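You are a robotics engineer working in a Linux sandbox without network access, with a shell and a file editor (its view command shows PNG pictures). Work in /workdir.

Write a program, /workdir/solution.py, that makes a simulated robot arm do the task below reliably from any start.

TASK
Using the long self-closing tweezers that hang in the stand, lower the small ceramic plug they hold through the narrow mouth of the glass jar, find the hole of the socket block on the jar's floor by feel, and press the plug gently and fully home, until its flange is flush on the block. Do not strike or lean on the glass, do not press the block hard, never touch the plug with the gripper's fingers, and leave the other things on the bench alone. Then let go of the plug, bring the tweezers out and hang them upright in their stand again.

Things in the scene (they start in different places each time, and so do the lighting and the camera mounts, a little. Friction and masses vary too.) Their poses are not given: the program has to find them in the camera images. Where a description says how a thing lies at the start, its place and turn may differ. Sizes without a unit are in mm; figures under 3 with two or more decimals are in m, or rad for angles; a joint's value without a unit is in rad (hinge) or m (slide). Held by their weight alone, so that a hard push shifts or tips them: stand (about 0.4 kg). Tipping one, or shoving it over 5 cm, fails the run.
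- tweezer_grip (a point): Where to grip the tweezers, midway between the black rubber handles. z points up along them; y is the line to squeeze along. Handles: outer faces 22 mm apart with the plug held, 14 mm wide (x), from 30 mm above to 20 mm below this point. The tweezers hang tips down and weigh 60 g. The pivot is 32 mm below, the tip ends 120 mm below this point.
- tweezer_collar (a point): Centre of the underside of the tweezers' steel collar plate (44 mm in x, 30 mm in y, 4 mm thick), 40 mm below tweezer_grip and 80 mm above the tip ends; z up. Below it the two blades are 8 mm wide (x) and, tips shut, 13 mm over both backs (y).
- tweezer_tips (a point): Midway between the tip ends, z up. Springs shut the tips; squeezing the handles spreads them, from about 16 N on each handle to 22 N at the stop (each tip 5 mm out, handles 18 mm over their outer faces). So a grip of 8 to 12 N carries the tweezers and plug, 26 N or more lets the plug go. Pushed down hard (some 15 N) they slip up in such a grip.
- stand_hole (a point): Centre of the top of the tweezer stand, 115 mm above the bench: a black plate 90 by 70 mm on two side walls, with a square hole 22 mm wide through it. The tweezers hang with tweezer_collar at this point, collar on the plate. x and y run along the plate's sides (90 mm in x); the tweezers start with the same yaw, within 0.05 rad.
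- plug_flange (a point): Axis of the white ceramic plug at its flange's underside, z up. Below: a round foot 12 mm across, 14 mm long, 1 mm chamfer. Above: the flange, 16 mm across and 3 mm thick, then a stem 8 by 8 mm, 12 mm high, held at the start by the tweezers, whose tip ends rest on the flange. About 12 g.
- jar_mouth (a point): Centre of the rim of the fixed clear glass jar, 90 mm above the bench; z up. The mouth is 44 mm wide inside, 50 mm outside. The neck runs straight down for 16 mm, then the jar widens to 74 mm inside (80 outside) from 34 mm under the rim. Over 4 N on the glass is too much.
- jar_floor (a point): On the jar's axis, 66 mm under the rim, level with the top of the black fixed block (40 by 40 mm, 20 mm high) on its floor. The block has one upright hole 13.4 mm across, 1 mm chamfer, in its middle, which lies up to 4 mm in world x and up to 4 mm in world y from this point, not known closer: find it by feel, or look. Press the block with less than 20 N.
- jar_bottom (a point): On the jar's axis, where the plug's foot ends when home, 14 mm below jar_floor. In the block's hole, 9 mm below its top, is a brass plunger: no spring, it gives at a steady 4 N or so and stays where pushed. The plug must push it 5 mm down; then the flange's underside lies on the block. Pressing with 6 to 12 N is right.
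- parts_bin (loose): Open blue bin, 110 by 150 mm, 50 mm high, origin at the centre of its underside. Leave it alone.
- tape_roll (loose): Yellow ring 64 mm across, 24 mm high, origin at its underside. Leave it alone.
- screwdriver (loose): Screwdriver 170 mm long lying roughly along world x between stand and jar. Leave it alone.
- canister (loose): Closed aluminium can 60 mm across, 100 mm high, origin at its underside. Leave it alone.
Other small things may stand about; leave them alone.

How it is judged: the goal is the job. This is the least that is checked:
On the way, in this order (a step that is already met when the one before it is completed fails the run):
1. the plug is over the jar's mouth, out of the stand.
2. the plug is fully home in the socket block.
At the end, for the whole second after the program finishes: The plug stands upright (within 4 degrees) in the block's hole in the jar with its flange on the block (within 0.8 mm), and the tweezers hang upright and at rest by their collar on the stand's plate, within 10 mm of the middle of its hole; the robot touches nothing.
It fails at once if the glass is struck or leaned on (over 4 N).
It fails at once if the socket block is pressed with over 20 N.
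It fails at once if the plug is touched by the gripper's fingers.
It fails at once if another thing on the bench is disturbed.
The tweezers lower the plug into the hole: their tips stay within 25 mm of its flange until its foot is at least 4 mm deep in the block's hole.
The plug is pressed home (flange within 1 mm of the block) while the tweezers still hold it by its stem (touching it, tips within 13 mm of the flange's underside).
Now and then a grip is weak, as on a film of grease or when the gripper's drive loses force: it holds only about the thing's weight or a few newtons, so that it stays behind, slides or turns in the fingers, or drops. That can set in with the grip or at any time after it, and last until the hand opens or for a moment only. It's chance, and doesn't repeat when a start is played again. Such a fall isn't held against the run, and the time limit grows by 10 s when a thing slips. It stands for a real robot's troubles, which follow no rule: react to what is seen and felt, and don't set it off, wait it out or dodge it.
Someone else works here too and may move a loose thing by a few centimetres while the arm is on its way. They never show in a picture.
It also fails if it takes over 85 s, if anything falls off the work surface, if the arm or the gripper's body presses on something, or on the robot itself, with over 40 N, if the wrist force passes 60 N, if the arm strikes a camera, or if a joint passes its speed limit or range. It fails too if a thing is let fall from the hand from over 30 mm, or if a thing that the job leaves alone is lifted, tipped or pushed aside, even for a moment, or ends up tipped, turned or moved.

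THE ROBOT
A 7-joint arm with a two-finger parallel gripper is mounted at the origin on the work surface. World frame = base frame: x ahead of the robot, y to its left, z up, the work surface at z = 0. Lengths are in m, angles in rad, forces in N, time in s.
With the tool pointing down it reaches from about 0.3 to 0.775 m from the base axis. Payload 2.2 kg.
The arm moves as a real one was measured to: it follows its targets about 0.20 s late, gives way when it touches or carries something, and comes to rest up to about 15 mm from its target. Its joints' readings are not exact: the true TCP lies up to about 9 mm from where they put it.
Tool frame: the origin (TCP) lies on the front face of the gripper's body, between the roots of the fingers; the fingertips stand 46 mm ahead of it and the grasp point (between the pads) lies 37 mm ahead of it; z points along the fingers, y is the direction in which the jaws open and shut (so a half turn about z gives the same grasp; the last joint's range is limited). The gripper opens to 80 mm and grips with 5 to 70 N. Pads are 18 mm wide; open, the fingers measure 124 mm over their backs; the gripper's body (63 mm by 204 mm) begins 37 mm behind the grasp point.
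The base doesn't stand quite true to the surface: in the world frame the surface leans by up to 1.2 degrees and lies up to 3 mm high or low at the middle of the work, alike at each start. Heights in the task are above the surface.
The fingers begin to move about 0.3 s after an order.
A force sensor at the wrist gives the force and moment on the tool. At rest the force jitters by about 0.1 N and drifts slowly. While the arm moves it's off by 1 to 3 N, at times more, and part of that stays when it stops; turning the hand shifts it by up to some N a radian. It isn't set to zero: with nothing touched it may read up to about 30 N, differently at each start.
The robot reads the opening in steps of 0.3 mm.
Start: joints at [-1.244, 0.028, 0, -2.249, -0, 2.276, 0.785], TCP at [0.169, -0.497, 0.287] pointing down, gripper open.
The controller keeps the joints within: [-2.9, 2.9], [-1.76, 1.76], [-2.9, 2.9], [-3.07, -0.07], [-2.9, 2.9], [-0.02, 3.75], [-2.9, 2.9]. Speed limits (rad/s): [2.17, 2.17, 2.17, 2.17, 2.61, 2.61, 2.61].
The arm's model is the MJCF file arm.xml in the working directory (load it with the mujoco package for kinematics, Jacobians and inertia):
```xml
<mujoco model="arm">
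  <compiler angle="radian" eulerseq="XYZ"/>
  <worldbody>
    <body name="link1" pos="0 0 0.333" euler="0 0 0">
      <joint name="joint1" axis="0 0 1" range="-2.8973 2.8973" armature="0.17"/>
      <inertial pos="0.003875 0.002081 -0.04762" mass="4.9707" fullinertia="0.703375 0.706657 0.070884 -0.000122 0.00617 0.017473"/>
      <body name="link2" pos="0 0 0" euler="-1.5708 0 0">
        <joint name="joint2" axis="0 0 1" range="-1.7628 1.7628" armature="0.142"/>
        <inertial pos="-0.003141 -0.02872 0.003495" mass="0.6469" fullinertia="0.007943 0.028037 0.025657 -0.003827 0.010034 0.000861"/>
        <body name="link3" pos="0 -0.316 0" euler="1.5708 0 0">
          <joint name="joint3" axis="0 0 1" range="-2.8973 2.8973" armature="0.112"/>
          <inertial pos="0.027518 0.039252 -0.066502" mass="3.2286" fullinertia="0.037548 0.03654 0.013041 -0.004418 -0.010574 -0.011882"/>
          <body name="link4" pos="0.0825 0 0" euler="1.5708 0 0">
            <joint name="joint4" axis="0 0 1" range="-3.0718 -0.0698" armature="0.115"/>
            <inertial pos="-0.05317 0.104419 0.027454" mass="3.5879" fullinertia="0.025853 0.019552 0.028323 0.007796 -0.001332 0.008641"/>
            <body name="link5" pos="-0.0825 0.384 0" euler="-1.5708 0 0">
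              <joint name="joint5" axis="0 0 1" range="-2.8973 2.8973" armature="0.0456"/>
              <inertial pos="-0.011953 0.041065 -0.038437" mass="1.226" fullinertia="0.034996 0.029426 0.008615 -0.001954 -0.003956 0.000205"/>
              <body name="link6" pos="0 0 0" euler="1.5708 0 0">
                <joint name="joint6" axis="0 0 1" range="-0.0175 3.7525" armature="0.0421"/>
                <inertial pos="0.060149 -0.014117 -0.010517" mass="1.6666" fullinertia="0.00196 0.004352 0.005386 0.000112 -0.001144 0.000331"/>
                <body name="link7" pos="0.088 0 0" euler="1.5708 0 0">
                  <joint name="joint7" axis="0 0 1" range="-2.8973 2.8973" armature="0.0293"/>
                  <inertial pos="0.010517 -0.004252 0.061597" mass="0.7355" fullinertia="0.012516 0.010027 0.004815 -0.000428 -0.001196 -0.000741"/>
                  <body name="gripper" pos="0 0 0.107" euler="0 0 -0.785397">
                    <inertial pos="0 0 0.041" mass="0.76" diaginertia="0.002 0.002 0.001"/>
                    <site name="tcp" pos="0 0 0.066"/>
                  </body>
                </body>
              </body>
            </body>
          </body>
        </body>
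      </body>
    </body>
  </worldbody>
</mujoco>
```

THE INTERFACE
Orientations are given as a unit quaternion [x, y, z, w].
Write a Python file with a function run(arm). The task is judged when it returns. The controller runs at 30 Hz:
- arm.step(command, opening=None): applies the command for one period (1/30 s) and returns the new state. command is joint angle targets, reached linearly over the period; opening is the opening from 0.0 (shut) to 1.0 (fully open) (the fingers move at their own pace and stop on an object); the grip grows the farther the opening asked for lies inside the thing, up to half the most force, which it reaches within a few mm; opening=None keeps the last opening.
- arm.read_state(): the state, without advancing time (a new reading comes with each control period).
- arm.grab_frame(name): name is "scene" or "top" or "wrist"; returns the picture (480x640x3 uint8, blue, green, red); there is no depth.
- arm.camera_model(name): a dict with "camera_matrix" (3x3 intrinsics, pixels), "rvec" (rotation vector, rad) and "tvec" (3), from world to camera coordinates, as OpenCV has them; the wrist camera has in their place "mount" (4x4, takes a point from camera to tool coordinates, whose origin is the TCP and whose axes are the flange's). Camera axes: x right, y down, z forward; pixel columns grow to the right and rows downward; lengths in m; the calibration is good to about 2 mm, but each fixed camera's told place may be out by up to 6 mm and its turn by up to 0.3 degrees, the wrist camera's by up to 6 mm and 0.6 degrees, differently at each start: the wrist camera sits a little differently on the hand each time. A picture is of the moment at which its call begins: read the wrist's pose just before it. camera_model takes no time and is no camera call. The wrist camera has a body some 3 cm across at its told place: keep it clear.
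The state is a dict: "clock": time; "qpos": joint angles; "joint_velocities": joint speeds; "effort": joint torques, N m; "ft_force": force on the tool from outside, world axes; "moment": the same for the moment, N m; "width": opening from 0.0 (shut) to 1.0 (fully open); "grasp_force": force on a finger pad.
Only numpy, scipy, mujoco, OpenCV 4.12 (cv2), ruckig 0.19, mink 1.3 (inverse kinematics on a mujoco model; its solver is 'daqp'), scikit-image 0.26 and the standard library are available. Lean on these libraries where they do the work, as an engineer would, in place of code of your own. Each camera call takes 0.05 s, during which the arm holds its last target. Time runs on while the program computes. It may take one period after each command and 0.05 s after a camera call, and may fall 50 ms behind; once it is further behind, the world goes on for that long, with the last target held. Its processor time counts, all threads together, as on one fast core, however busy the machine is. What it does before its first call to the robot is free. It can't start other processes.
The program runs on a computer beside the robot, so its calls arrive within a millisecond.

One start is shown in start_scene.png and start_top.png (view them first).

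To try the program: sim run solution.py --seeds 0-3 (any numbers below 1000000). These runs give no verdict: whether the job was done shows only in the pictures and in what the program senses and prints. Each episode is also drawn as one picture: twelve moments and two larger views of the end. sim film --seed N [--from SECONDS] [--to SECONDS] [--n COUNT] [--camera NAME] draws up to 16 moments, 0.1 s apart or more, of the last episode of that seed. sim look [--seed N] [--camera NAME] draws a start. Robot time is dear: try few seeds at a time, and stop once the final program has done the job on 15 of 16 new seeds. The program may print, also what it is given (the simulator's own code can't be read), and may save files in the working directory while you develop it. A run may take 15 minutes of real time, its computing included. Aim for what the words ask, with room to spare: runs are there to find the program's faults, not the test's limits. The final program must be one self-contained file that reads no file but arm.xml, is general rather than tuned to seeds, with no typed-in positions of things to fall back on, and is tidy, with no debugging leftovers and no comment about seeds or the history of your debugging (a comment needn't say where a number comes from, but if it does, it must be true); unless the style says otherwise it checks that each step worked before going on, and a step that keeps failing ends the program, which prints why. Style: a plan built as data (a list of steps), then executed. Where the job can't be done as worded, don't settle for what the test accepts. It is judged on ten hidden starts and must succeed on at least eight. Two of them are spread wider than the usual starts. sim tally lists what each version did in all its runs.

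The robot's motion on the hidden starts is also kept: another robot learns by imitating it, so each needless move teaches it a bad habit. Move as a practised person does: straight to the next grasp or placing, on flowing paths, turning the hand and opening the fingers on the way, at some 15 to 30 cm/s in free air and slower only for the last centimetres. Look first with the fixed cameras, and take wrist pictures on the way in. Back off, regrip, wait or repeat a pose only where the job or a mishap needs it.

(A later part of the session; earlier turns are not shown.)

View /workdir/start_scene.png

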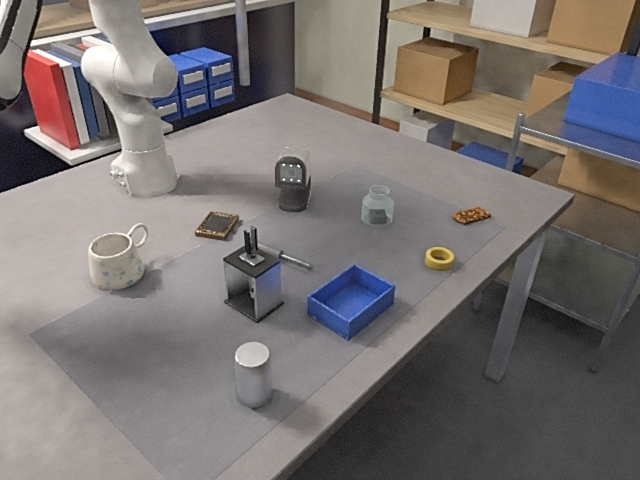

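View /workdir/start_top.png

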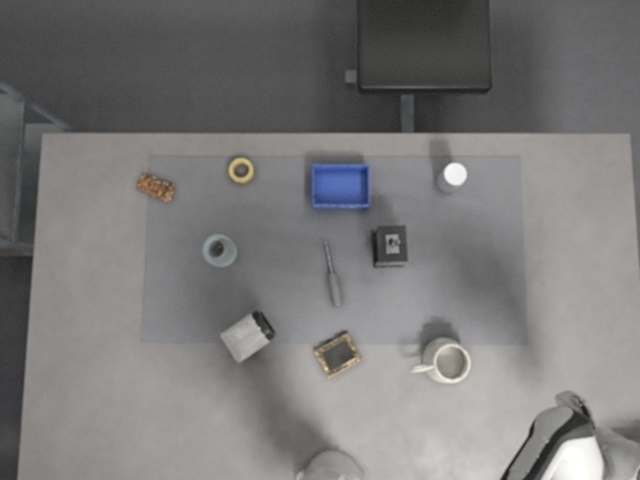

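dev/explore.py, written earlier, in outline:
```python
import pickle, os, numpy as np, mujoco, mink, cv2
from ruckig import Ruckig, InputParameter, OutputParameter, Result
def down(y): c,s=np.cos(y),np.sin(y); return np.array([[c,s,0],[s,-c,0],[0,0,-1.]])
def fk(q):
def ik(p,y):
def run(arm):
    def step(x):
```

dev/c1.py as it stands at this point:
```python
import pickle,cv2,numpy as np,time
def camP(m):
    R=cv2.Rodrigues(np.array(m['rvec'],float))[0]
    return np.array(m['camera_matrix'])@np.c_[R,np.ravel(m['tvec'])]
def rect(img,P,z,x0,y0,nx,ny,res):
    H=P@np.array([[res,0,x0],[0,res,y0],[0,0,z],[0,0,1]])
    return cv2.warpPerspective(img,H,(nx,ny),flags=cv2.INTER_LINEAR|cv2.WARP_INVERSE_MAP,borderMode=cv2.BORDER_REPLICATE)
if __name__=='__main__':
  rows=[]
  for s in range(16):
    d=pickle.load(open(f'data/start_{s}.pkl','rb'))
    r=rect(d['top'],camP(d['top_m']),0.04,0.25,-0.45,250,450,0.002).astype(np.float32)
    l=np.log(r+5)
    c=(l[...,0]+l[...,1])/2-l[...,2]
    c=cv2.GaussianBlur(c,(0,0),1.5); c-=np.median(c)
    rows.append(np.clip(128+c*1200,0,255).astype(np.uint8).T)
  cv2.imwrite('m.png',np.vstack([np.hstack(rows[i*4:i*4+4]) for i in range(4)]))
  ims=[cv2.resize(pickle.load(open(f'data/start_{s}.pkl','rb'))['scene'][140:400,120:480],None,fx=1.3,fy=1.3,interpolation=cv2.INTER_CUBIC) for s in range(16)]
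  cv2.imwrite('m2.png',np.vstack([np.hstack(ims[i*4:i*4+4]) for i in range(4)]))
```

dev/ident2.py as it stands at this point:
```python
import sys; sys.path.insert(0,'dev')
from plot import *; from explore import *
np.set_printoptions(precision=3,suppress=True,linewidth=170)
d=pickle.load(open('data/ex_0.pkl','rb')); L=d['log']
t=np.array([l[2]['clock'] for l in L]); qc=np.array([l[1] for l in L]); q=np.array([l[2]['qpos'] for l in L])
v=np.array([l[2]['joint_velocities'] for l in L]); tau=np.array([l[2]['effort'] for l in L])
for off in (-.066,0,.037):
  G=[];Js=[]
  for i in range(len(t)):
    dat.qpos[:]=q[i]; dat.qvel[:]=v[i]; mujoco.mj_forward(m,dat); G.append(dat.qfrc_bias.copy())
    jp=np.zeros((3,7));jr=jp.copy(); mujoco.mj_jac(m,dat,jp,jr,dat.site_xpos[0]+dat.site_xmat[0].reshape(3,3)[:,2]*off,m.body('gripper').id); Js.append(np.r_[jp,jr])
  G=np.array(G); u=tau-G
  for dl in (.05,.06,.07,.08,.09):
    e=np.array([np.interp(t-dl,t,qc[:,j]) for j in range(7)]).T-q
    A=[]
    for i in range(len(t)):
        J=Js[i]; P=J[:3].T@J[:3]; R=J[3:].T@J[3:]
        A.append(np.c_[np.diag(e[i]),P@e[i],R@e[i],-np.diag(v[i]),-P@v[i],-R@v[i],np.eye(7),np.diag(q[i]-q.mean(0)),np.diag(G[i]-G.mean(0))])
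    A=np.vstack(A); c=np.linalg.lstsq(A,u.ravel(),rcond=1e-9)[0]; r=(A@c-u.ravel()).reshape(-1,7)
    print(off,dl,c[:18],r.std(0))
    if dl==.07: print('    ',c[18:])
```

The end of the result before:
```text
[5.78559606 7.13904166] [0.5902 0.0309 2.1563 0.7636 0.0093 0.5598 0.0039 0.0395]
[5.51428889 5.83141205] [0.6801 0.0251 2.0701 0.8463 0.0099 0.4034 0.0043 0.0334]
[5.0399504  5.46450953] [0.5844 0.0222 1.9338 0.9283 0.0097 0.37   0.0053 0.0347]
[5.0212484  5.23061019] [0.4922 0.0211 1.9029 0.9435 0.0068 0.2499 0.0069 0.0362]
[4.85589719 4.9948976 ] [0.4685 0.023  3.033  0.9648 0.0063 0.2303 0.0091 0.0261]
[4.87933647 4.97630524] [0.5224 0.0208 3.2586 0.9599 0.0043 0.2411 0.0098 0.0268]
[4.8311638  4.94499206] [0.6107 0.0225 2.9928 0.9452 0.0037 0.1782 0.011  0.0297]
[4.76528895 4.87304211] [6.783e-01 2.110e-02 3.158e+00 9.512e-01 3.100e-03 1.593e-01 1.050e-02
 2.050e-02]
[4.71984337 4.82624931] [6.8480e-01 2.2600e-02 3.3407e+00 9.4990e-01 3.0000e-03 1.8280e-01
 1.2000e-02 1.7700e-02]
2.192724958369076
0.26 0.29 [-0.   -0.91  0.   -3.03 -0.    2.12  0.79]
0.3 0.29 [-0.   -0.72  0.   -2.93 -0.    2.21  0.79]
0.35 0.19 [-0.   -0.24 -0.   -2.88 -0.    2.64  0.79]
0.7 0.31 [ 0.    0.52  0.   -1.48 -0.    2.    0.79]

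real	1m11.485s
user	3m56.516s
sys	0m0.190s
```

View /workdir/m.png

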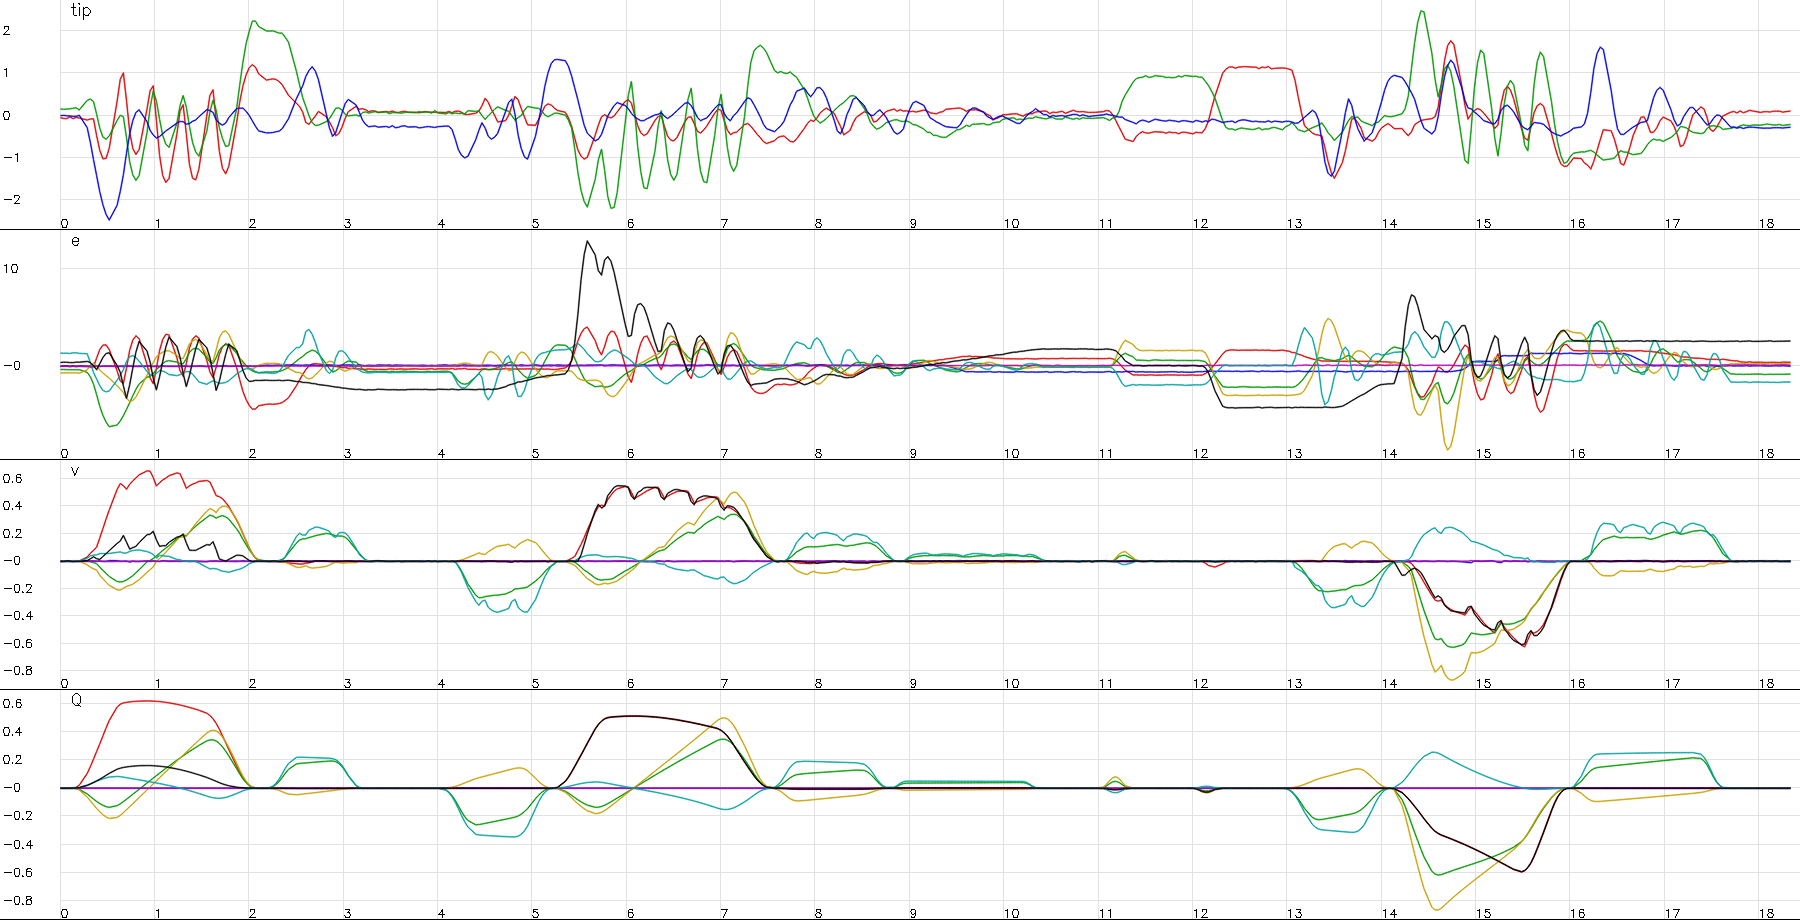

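```bash
cd /workdir; cat > dev/f1.py <<'E'
import pickle,cv2,numpy as np
D=[pickle.load(open(f'data/start_{s}.pkl','rb')) for s in range(16)]
K=D[0]['wrist_m']['camera_matrix']; M=D[0]['wrist_m']['mount']
# align all to the first by ECC-like matching of each finger, then average
def g(i): 
    l=np.log(cv2.cvtColor(i,cv2.COLOR_BGR2GRAY).astype(np.float32)+10); l=cv2.GaussianBlur(l,(0,0),1); return np.hypot(cv2.Sobel(l,-1,1,0),cv2.Sobel(l,-1,0,1))
out=[]
for x0,x1 in ((95,180),(435,520)):
    T=g(D[8]['wrist'])[350:456,x0:x1]; sh=[]
    for d in D:
        r=cv2.matchTemplate(g(d['wrist'])[320:480,x0-30:x1+30],T,cv2.TM_CCOEFF_NORMED); p=cv2.minMaxLoc(r)[3]; sh.append((p[0]-30,p[1]-30))
    sh=np.array(sh,float); print(sh.T); sh-=sh.mean(0)
    out.append(np.mean([cv2.warpAffine(d['wrist'].astype(np.float32),np.float32([[1,0,-a],[0,1,-b]]),(640,480)) for d,(a,b) in zip(D,sh)],0))
av=np.hstack([out[0][:,:305],out[1][:,305:]]).astype(np.uint8)
P=K@np.linalg.inv(M)[:3]; rows=[]
for x in (.009,-.009):
    H=P@np.array([[0,0,x],[1e-4,0,-.07],[0,-1e-4,.06],[0,0,1]])
    r=cv2.convertScaleAbs(cv2.warpPerspective(av,H,(1400,450),flags=cv2.INTER_CUBIC|cv2.WARP_INVERSE_MAP),alpha=1.7)
    for y in range(-70,70,10): cv2.line(r,((y+70)*10,0),((y+70)*10,450),(0,200,0)); cv2.putText(r,str(y),((y+70)*10+2,12),0,.4,(0,0,255))
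    for z in range(20,60,10): cv2.line(r,(0,(60-z)*10),(1400,(60-z)*10),(0,200,0)); cv2.putText(r,str(z),(2,(60-z)*10),0,.4,(0,0,255))
    rows.append(r)
cv2.imwrite('m.png',np.vstack(rows))
E
python dev/f1.py
```

View /workdir/m.png

```text
[[ 16.  -5.  15.   7.  16.  17.  10.   2.   0.  16.   2.  20.   2.  16.
   14. -16.]
 [ 10.   4.   5.  -2. -18. -25.   5.  -2.   0.  -2.   0.   3.  -4.   0.
    5.  -1.]]
[[ 18.  -7.   7.  13.   3.  11.  21.   3.   0.  19. -12.   8.  14.  23.
   14.  -7.]
 [  4.   0.   4.  -4. -22. -30.   1.  -6.   0.  -4.  -9.   0.  -6.  -1.
    2.  -2.]]
```

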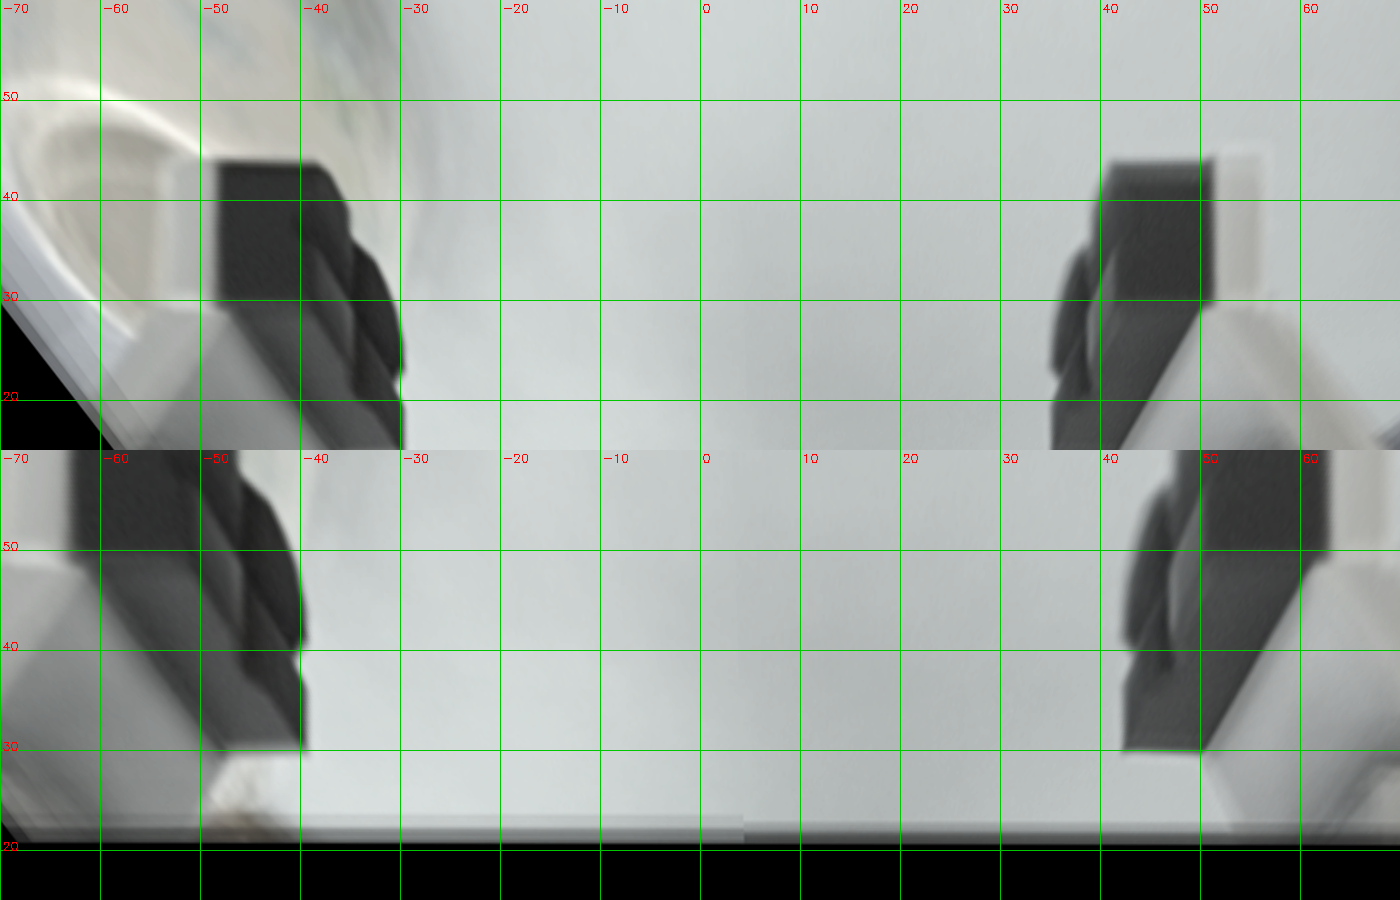

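```bash
cd /workdir; mkdir -p src; cat > src/a_head.py <<'E'
"""Seat a ceramic plug in the socket at the bottom of a glass jar, using self-closing tweezers.

The top camera finds the stand and the jar roughly.  The wrist camera, calibrated against the
fingertips, refines them on the way in and watches the tweezers in the hand.  The wrist force
guards every descent and controls the press.  The job itself is the list PLAN at the end.
"""
from collections import deque, namedtuple

import cv2
import mink
import mujoco
import numpy as np
import ruckig
from scipy.spatial.transform import Rotation

cv2.setNumThreads(1)

MM = 1e-3
PERIOD = 1 / 30

# The things, from their descriptions.
PLATE_HEIGHT = 115 * MM         # top of the stand above the bench
COLLAR_TO_GRIP = 40 * MM
COLLAR_TO_TIPS = 80 * MM
COLLAR_TO_FLANGE = 83 * MM      # to the flange's underside
COLLAR_TO_FOOT = 97 * MM        # to the end of the plug's foot
HANDLE_WIDTH = 22 * MM
BLOCK_HEIGHT = 24 * MM          # top of the socket block above the bench
BLOCK_TO_RIM = 66 * MM
PLUNGER_DEPTH = 9 * MM
HOME_DEPTH = 14 * MM
HOLE_RADIUS = 6.7 * MM

# The gripper.
GRASP_POINT = 37 * MM
FULL_OPENING = 80 * MM


class Failure(Exception):
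    """A step did not work; `resume` names the step from which the job can be taken up again."""

    def __init__(self, reason, resume=None):
        super().__init__(reason)
        self.resume = resume


def transform(position, rotvec=(0, 0, 0)):
    matrix = np.eye(4)
    matrix[:3, :3] = cv2.Rodrigues(np.array(rotvec, float))[0]
    matrix[:3, 3] = position
    return matrix


def apply(matrix, points):
    return np.asarray(points) @ matrix[:3, :3].T + matrix[:3, 3]


def upright(pose):
    """Transform of a standing thing from its (x, y, z, yaw)."""
    return transform(pose[:3], (0, 0, pose[3]))


E
cat > src/b_edges.py <<'E'
# ---------------------------------------------------------------------------------------------
# Fitting outlines to pictures
# ---------------------------------------------------------------------------------------------

Fit = namedtuple("Fit", "pose support")


def line(start, end, pieces, dark=(0, 0, 0)):
    """An edge as rows of (start, end, direction to its darker side or zero if unknown)."""
    points = np.linspace(start, end, pieces + 1)
    return np.stack([points[:-1], points[1:], np.tile(dark, (pieces, 1))], axis=1) * MM


def mirrored(*edges):
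    """The edges together with their mirror images in y."""
    edges = np.concatenate(edges)
    return np.concatenate([edges, edges * (1, -1, 1)])


def circle(radius, z, pieces, inside=0, span=(0, 360)):
    """A level arc; `inside` is 1 if it is darker inside, -1 if darker outside."""
    angles = np.radians(np.linspace(*span, pieces + 1))
    radial = np.c_[np.cos(angles), np.sin(angles), 0 * angles]
    points = radial * radius / np.cos((angles[1] - angles[0]) / 2) ** 0.67 + (0, 0, z)
    dark = -inside * (radial[:-1] + radial[1:]) / 2
    return np.stack([points[:-1], points[1:], dark], axis=1) * MM


class View:
    """A picture and the projection into it from the frame in which things are looked for."""

    def __init__(self, image, intrinsics, camera_from_frame):
        self.image = image
        self.projection = intrinsics @ camera_from_frame[:3]
        self.eye = np.linalg.inv(camera_from_frame)[:3, 3]
        self.grey = np.sqrt(cv2.cvtColor(image, cv2.COLOR_BGR2GRAY).astype(np.float32) + 4)

    def project(self, points):
        h = apply(self.projection, points)
        return h[..., :2] / h[..., 2:]

    def overhead(self, corner, size, cell):
        """Log colours on the level plane through `corner`; columns run in x and rows in y."""
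        plane = np.array([[cell, 0, corner[0]], [0, cell, corner[1]], [0, 0, corner[2]], [0, 0, 1]])
        patch = cv2.warpPerspective(
            self.image, self.projection @ plane, tuple(int(round(s / cell)) for s in size),
            flags=cv2.INTER_LINEAR | cv2.WARP_INVERSE_MAP, borderMode=cv2.BORDER_REPLICATE)
        return np.log(patch.astype(np.float32) + 5)

    def trace(self, edges, placement):
        """Pixel ends of the edges, their normals, and the expected sign of the slope across."""
        ends = self.project(apply(placement, edges[:, :2]))
        along = ends[:, 1] - ends[:, 0]
        normals = along[:, ::-1] * (1, -1) / (np.linalg.norm(along, axis=1)[:, None] + 1e-9)
        darker = self.project(apply(placement, edges[:, 0] + edges[:, 2])) - ends[:, 0]
        signs = -np.sign(np.sum(darker * normals, axis=1)) * edges[:, 2].any(axis=1)
        return ends, normals, signs

    def search(self, edges, placements, shifts, blur, cap=0.15):
        """Index of the placement, and the shift of it, that put the edges on the most contrast."""
        smooth = cv2.GaussianBlur(self.grey, (0, 0), blur)
        slopes = [cv2.Sobel(smooth, -1, *axis, scale=1 / 8) for axis in ((1, 0), (0, 1))]
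        moves = (shifts @ self.projection[:, :3].T).astype(np.float32)
        scores = []
        for placement in placements:
            _, normals, signs = self.trace(edges, placement)
            base = apply(self.projection, apply(placement, edges[:, :2].mean(axis=1)))
            u, v, w = (moves[:, k, None] + base[:, k].astype(np.float32) for k in range(3))
            across = sum(cv2.remap(slope, u / w, v / w, cv2.INTER_LINEAR) * normal
                         for slope, normal in zip(slopes, normals.T.astype(np.float32)))
            across = np.maximum(np.where(signs == 0, np.abs(across), across * signs), 0)
            scores.append((across / (across + cap)).mean(axis=1))
        best, shift = np.unravel_index(np.argmax(scores), np.shape(scores))
        return best, shifts[shift]

    def edge_offsets(self, ends, normals, signs, reach, floor):
        """Distance along each normal to the best edge within reach, and its trust (0 to 1)."""
        offsets = np.arange(-reach - 1, reach + 1.1, 0.5)
        along = np.linspace(ends[:, 0], ends[:, 1], 7, axis=1)
        pixels = along[:, :, None] + offsets[:, None] * normals[:, None, None]
        values = cv2.remap(self.grey, pixels.reshape(len(ends), -1, 2).astype(np.float32), None,
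                           cv2.INTER_LINEAR, borderMode=cv2.BORDER_REPLICATE)
        profile = values.reshape(len(ends), 7, -1).mean(axis=1)
        slope = (profile[:, 3:] - profile[:, :-3]) / 1.5
        offsets = offsets[:-3] + 0.75
        slope = np.where(signs[:, None] == 0, np.abs(slope), slope * signs[:, None])
        inner = slope[:, 1:-1]
        peaks = inner * ((inner >= slope[:, :-2]) & (inner > slope[:, 2:]) & (inner > 0))
        best = np.argmax(np.sqrt(peaks) * np.exp(-(offsets[1:-1] / reach) ** 2), axis=1)
        rows = np.arange(len(ends))
        left, top, right = (slope[rows, best + k] for k in range(3))
        refined = 0.25 * (right - left) / np.maximum(2 * top - left - right, 1e-6)
        strength = peaks[rows, best] ** 2
        return offsets[best + 1] + np.clip(refined, -0.5, 0.5), strength / (strength + floor ** 2)

    def fit(self, edges, place, pose, sigmas, reaches=(5, 3, 2), floor=0.1):
        """Robust least squares of `pose`, whose start is trusted to `sigmas`, on the edges."""
        start, pose = np.array(pose, float), np.array(pose, float)
        prior = np.diag(1 / np.square(sigmas))
        middles = edges[:, :2].mean(axis=1)
        for reach in reaches:
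            ends, normals, signs = self.trace(edges, place(pose))
            offsets, trust = self.edge_offsets(ends, normals, signs, reach, floor)
            here = self.project(apply(place(pose), middles))
            jacobian = np.stack(
                [np.sum((self.project(apply(place(pose + d), middles)) - here) * normals, axis=1)
                 for d in np.eye(len(pose)) * 1e-5], axis=1) / 1e-5
            step = np.zeros(len(pose))
            for scale in np.array([0.6, 0.4, 0.25, 0.25]) * reach:
                weights = trust / (1 + ((offsets - jacobian @ step) / scale) ** 2)
                step = np.linalg.solve((jacobian.T * weights) @ jacobian + prior,
                                       (jacobian.T * weights) @ offsets + prior @ (start - pose))
            pose += step
        return Fit(pose, np.mean(trust * (np.abs(offsets - jacobian @ step) < 1)))


def grid(*axes):
    """All shifts on a grid given by (half range, pitch) in mm for x, y and z."""
    ticks = [np.arange(-half, half + pitch / 2, pitch) for half, pitch in axes]
    return np.stack(np.meshgrid(*ticks), axis=-1).reshape(-1, 3) * MM


E
cat > dev/v1.py <<'E'
import sys,pickle,time; sys.path.insert(0,'dev')
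exec(open('src/a_head.py').read()+open('src/b_edges.py').read())
from explore import fk
np.set_printoptions(precision=2,suppress=True,linewidth=170)
def draw(v,edges,T,im=None,z=3,col=(0,255,0)):
    if im is None: im=cv2.resize(v.image,None,fx=z,fy=z,interpolation=cv2.INTER_CUBIC)
    for a,b in (v.trace(edges,T)[0]+.5)*z-.5: 
        cv2.line(im,tuple(((a*.8+b*.2)*16).astype(int)),tuple(((b*.8+a*.2)*16).astype(int)),col,1,cv2.LINE_AA,4)
    return im
PADS=mirrored(line((8.6,1.5,44.7),(8.6,9.5,44.7),4,(0,0,-1)),line((8.6,10.1,31),(8.6,10.1,43.5),4,(0,-1,0)),
  line((-8.6,.5,30.5),(-8.6,.5,36),2,(0,1,0)),line((-8.6,.5,41),(-8.6,.5,44),1,(0,1,0)),line((-8.6,1.5,29.8),(-8.6,7,29.8),2,(0,0,1)))
def pads(w):
    e=PADS.copy(); e[:,:2,1]+=np.sign(e[:,:2,1])*w/2; return e
def calib(img,m,w):
    v=View(img,m['camera_matrix'],np.linalg.inv(m['mount'])); e=pads(w)
    _,sh=v.search(e,[np.eye(4)],grid((8,1),(8,1),(8,1)),1.5,.3)
    f=v.fit(e,upright,[*sh,0],[.005]*3+[.01],(4,3,2))
    return v,e,f
PLATE=mirrored(line((-43,35,0),(43,35,0),10),line((-45,16,0),(-45,33,0),2),line((45,0,0),(45,33,0),4))
COLLAR=mirrored(line((22,0,4),(22,14,4),3),line((-4,15,4),(21,15,4),4))
HANDLES=mirrored(line((7,11,22),(7,11,68),6,(0,-1,0)),line((7,8,22),(7,8,68),6,(0,1,0)),line((-6,11,70),(6,11,70),2,(0,-1,0)),line((-7,8.3,70),(-7,10.7,70),1,(1,0,0)),line((7,8.3,20),(7,10.7,20),1,(0,0,1)))
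if __name__=='__main__':
  ims=[];ps=[]
  for s in range(16):
    d=pickle.load(open(f'data/start_{s}.pkl','rb')); t=time.process_time()
    v,e,f=calib(d['wrist'],d['wrist_m'],d['state']['width']*.08); print(s,f.pose*1e3,f.support,time.process_time()-t); ps.append(f.pose)
    i=draw(v,e,upright(f.pose),z=2)[660:960]; ims.append(np.hstack([i[:,160:400],i[:,820:1060]]))
  print(np.mean(ps,0)*1e3,np.std(ps,0)*1e3)
  cv2.imwrite('m.png',np.vstack([np.hstack(ims[i*4:i*4+4]) for i in range(4)]))
  d=pickle.load(open('data/ex_0.pkl','rb')); m=d['wm']; ims=[]
  for s,img in d['pics']: print('cal',s['width'],calib(img,m,s['width']*.08)[2].pose*1e3)
  mount=np.linalg.inv(upright(ps[0]))@m['mount']
  for s,img in d['pics'][:3]:
    p,R=fk(s['qpos']); T=np.eye(4); T[:3,:3]=R; T[:3,3]=p
    v=View(img,m['camera_matrix'],np.linalg.inv(T@mount)); t=time.process_time()
    E=np.concatenate([PLATE,COLLAR]); c=[np.array([.523,-.242,.115,-.654+a]) for a in (-.1,-.05,0,.05,.1)]
    b,sh=v.search(E,[upright(x) for x in c],grid((30,2),(30,2),(8,8)),2)
    f=v.fit(E,upright,c[b]+[*sh,0],[.01,.01,.01,.1]); g=v.fit(np.concatenate([COLLAR,HANDLES]),upright,f.pose,[.003,.003,.003,.05])
    print(f.pose*1e3,f.support,g.pose*1e3,g.support,time.process_time()-t)
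    im=draw(v,PLATE,upright(f.pose)); ims.append(draw(v,np.concatenate([COLLAR,HANDLES]),upright(g.pose),im,col=(0,0,255))[330:1440,650:1300])
  cv2.imwrite('m2.png',np.hstack(ims))
E
python dev/v1.py
```

View /workdir/m.png

View /workdir/m2.png

```text
0 [-2.01  3.83 -1.92 -4.32] 0.8418920245629434 0.03678880200000001
1 [-1.1  -2.4  -1.28 -2.14] 0.8413567567075527 0.007248218999999945
2 [-3.71  2.28  0.81  9.07] 0.6907371596779248 0.0052337770000000505
3 [ 1.66  2.04 -2.32  2.03] 0.8427866794397724 0.005191526000000057
4 [ 1.85  1.78  4.73 -1.7 ] 0.9196602466034125 0.004790135000000029
5 [ 5.08  3.28  2.89 10.52] 0.9179321275551361 0.004845696000000066
6 [ 1.17  3.56 -4.34 -2.38] 0.7291372396542956 0.004875316000000018
7 [ 0.91 -0.03 -1.01 -0.29] 0.8820478344792455 0.004829336000000017
8 [-0.36 -0.49 -1.11  9.48] 0.7663702504614811 0.004935996000000165
9 [ 0.89  3.95 -1.41  2.48] 0.7274500508039543 0.004789114999999899
10 [-2.78 -2.06  2.64 -3.69] 0.8437781875670283 0.00477896599999994
11 [-4.01  3.09  2.05 10.34] 0.9594371412815659 0.004748285000000019
12 [ 3.31  1.22 -3.45  2.2 ] 0.8045682952054208 0.004839115000000005
13 [ 0.8   4.48 -2.37  6.42] 0.7286338537730287 0.004560396000000022
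14 [-1.58  2.94 -1.    0.19] 0.8804537014714315 0.004802445000000155
15 [ 2.61 -3.9  -3.51  0.89] 0.9922127077217158 0.0052338059999998965
[ 0.17  1.47 -0.66  2.44] [2.48 2.46 2.5  4.98]
cal 0.9983354037267079 [-1.94  3.92 -2.04 -2.71]
cal 0.9983354037267079 [-1.96  3.89 -2.01 -3.09]
cal 0.6003975155279503 [-2.8   3.86 -0.96 -3.69]
cal 0.2757639751552795 [-4.2   3.83  0.7  -0.81]
cal 0.006981366459627329 [-3.53  4.49 -0.09  1.45]
cal 0.006981366459627329 [-3.53  4.5  -0.11  2.14]
[ 526.41 -249.9   113.06 -627.08] 0.849681561843219 [ 526.35 -249.57  112.25 -589.19] 0.6206723764351704 0.013469734999999927
[ 525.96 -249.35  112.91 -625.55] 0.8091370197574368 [ 525.36 -249.15  111.72 -569.08] 0.6066085524768544 0.01364546600000005
[ 525.77 -248.87  113.02 -626.34] 0.7954359425649283 [ 524.98 -248.85  112.29 -573.75] 0.5433802967677156 0.01386543600000012
```

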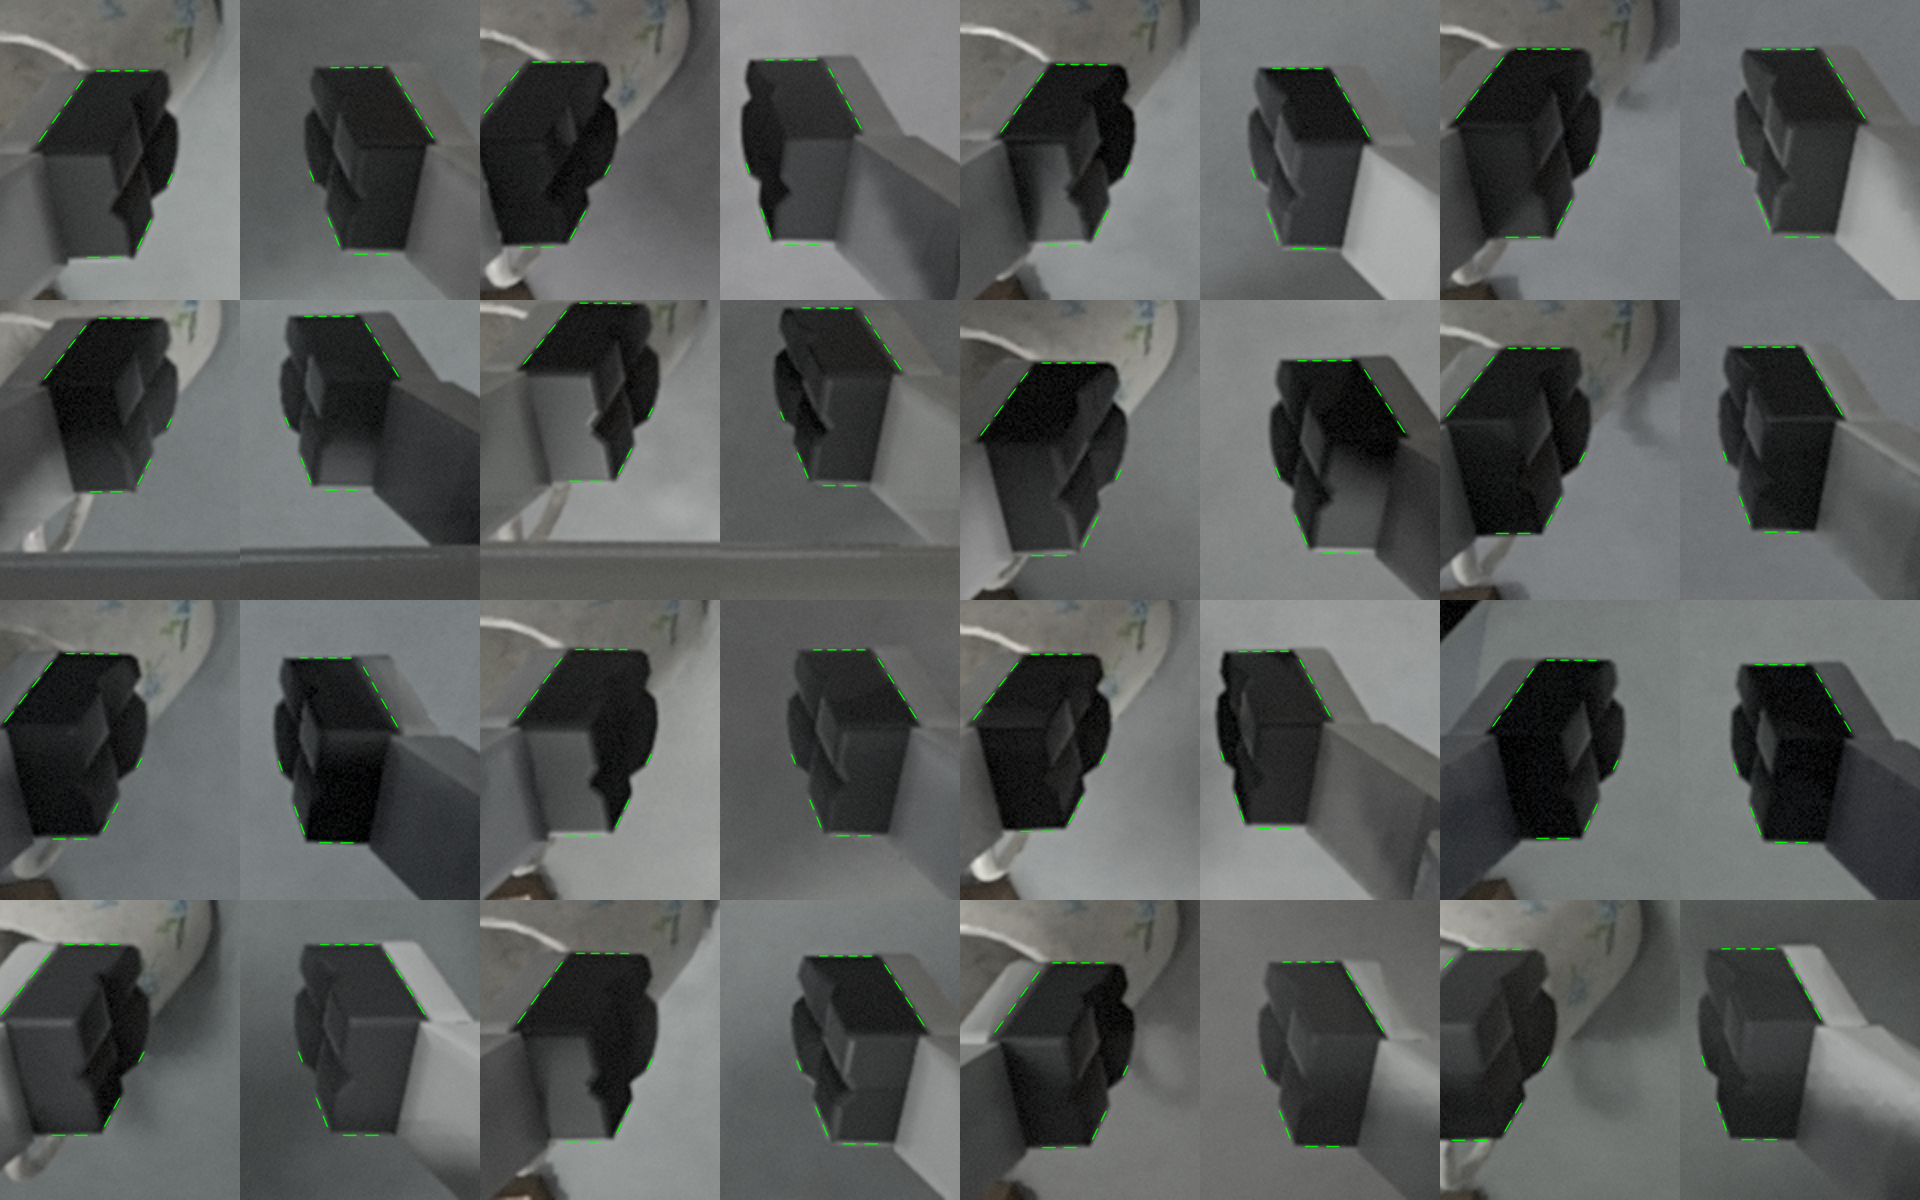

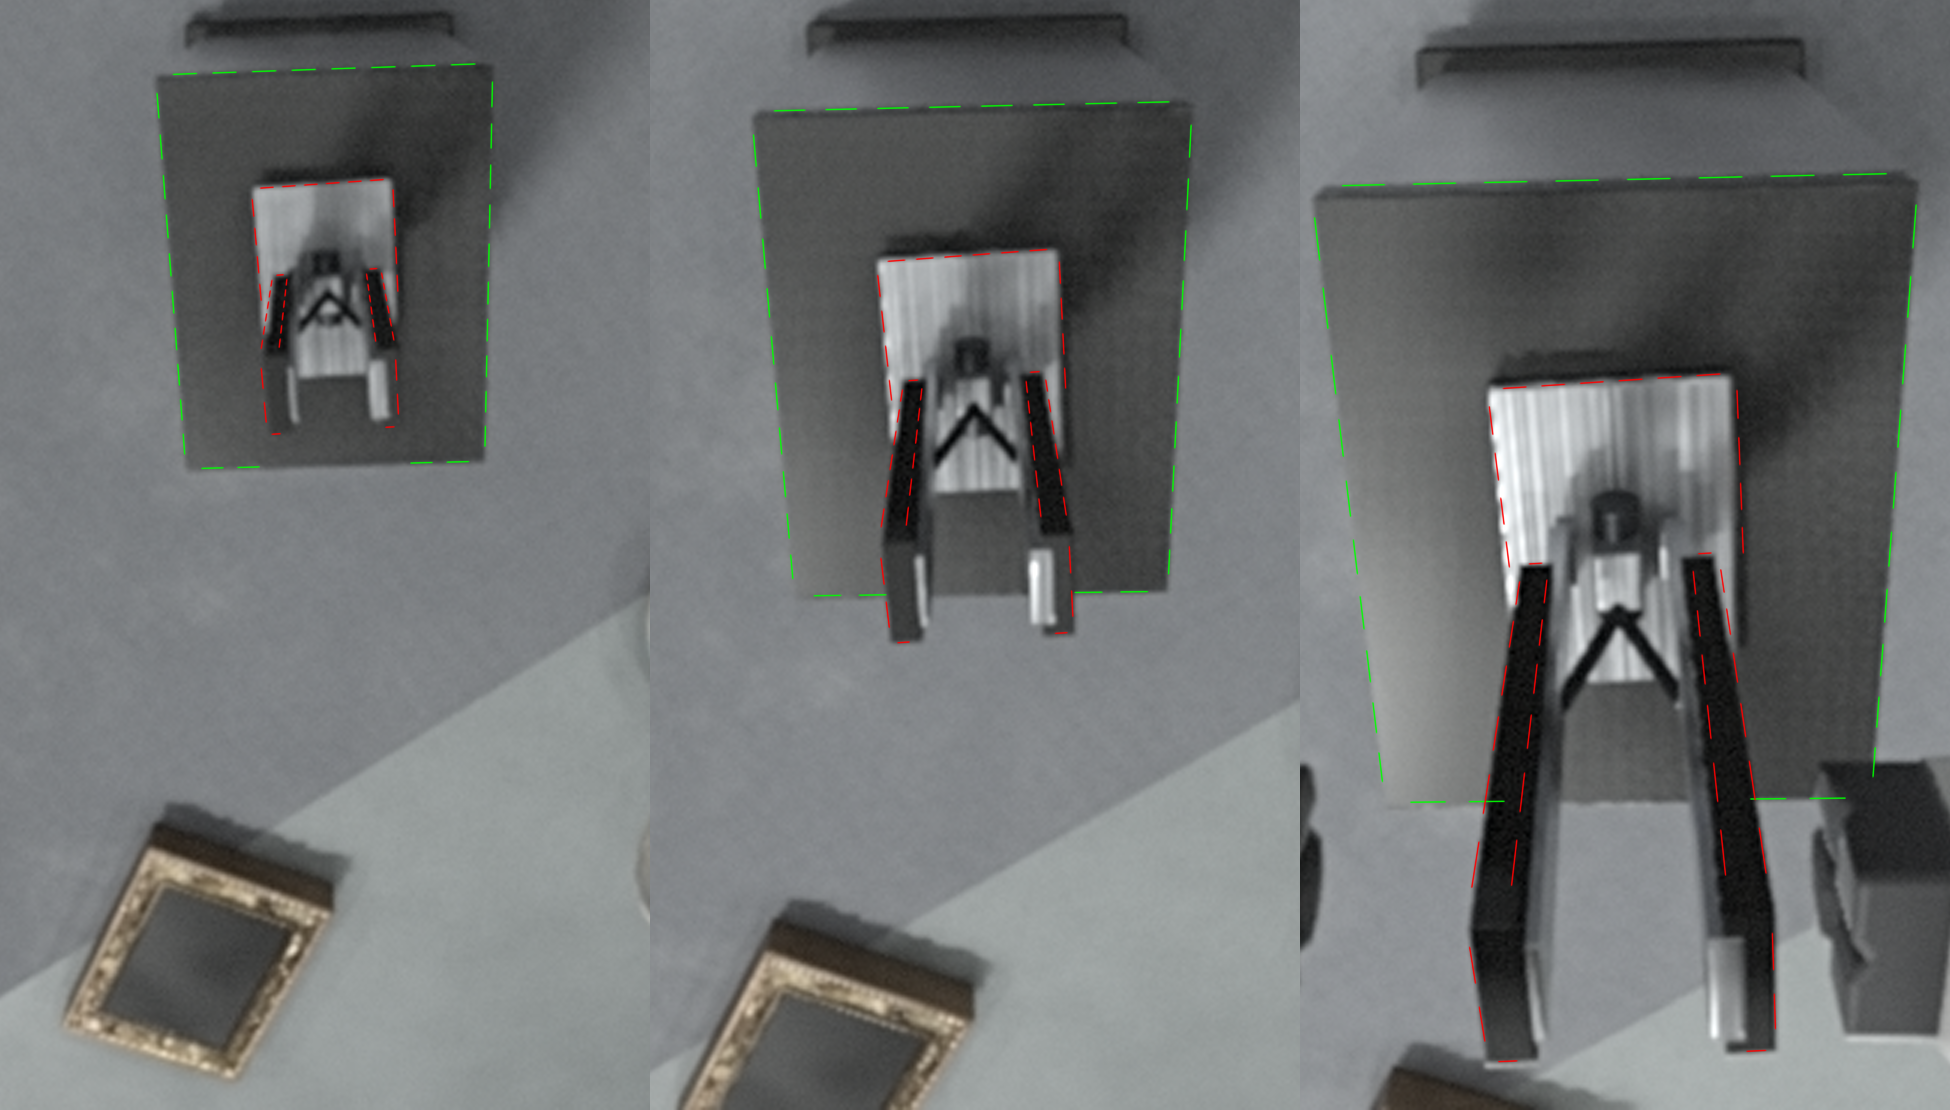

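```bash
cd /workdir; cat > dev/v2.py <<'E'
from v1 import *
from scipy.optimize import least_squares
d=pickle.load(open('data/ex_0.pkl','rb')); m=d['wm']
def meas(v,e,T,reach=3):
    ends,n,sg=v.trace(e,T); o,tr=v.edge_offsets(ends,n,sg,reach,.1); return ends.mean(1)+n*o[:,None],n,tr
def padm(w,a):
    yo,yi,zr=a; w=w*500
    return mirrored(line((8.6,w+1.5,44.7),(8.6,w+8.5,44.7),4,(0,0,-1)),line((8.6,w+yo,31),(8.6,w+yo,43.5),4,(0,-1,0)),
  line((-8.6,w+yi,30.5),(-8.6,w+yi,36),2,(0,1,0)),line((-8.6,w+yi,41),(-8.6,w+yi,44),1,(0,1,0)),line((-8.6,w+1.5,zr),(-8.6,w+7,zr),2,(0,0,1)))
obs=[]
for s,img in d['pics'][1:5]:
    w=s['width']*.08; v,e,f=calib(img,m,w); obs.append((v,w,*meas(v,padm(w,(10.1,.5,29.8)),upright(f.pose))))
def res(x):
    r=[]
    for v,w,p,n,tr in obs:
        q=v.trace(padm(w,x[4:]),upright(x[:4]/1e3))[0].mean(1); r.append(((q-p)*n).sum(1)*tr)
    return np.concatenate(r)
o=least_squares(res,[-2,4,-2,0,10,.5,30],loss='cauchy',f_scale=.5); print(o.x); print(o.fun.reshape(4,-1))
E
python dev/v2.py
```

```text
[-0.32  3.98 -4.04 -3.77  8.92 -0.11 30.78]
[[ 0.27  0.23  0.13 -0.16 -0.05  0.07 -0.16 -0.28  0.18  0.32 -0.02  0.   -1.71 -0.09 -0.05 -0.05 -0.   -0.06 -0.11 -0.02  0.06 -0.36 -0.65 -0.3  -0.43 -0.8 ]
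 [-0.15 -0.09  0.17  0.13  0.   -0.1  -0.15 -0.34 -0.09 -0.09 -0.19 -1.75 -1.54 -0.09  0.11  0.27  0.32 -0.09 -0.02  0.11 -0.11  0.42  0.45  0.11 -0.22 -0.52]
 [ 0.44  0.21  0.17  0.16  0.04 -0.11 -0.17  0.01  0.35  1.    1.06 -1.27 -1.04  0.26  0.35  0.34  0.38 -0.01 -0.09 -0.04 -0.08  0.46  0.43  0.15 -0.07 -0.46]
 [ 0.56  0.55  0.52  0.31  1.27  0.46  0.    1.12  2.62  2.49  4.68 -1.19 -1.01  0.28  0.39  0.34  0.37 -0.18 -0.05 -0.1  -0.08  0.49  0.19 -1.08  0.21 -0.11]]
```

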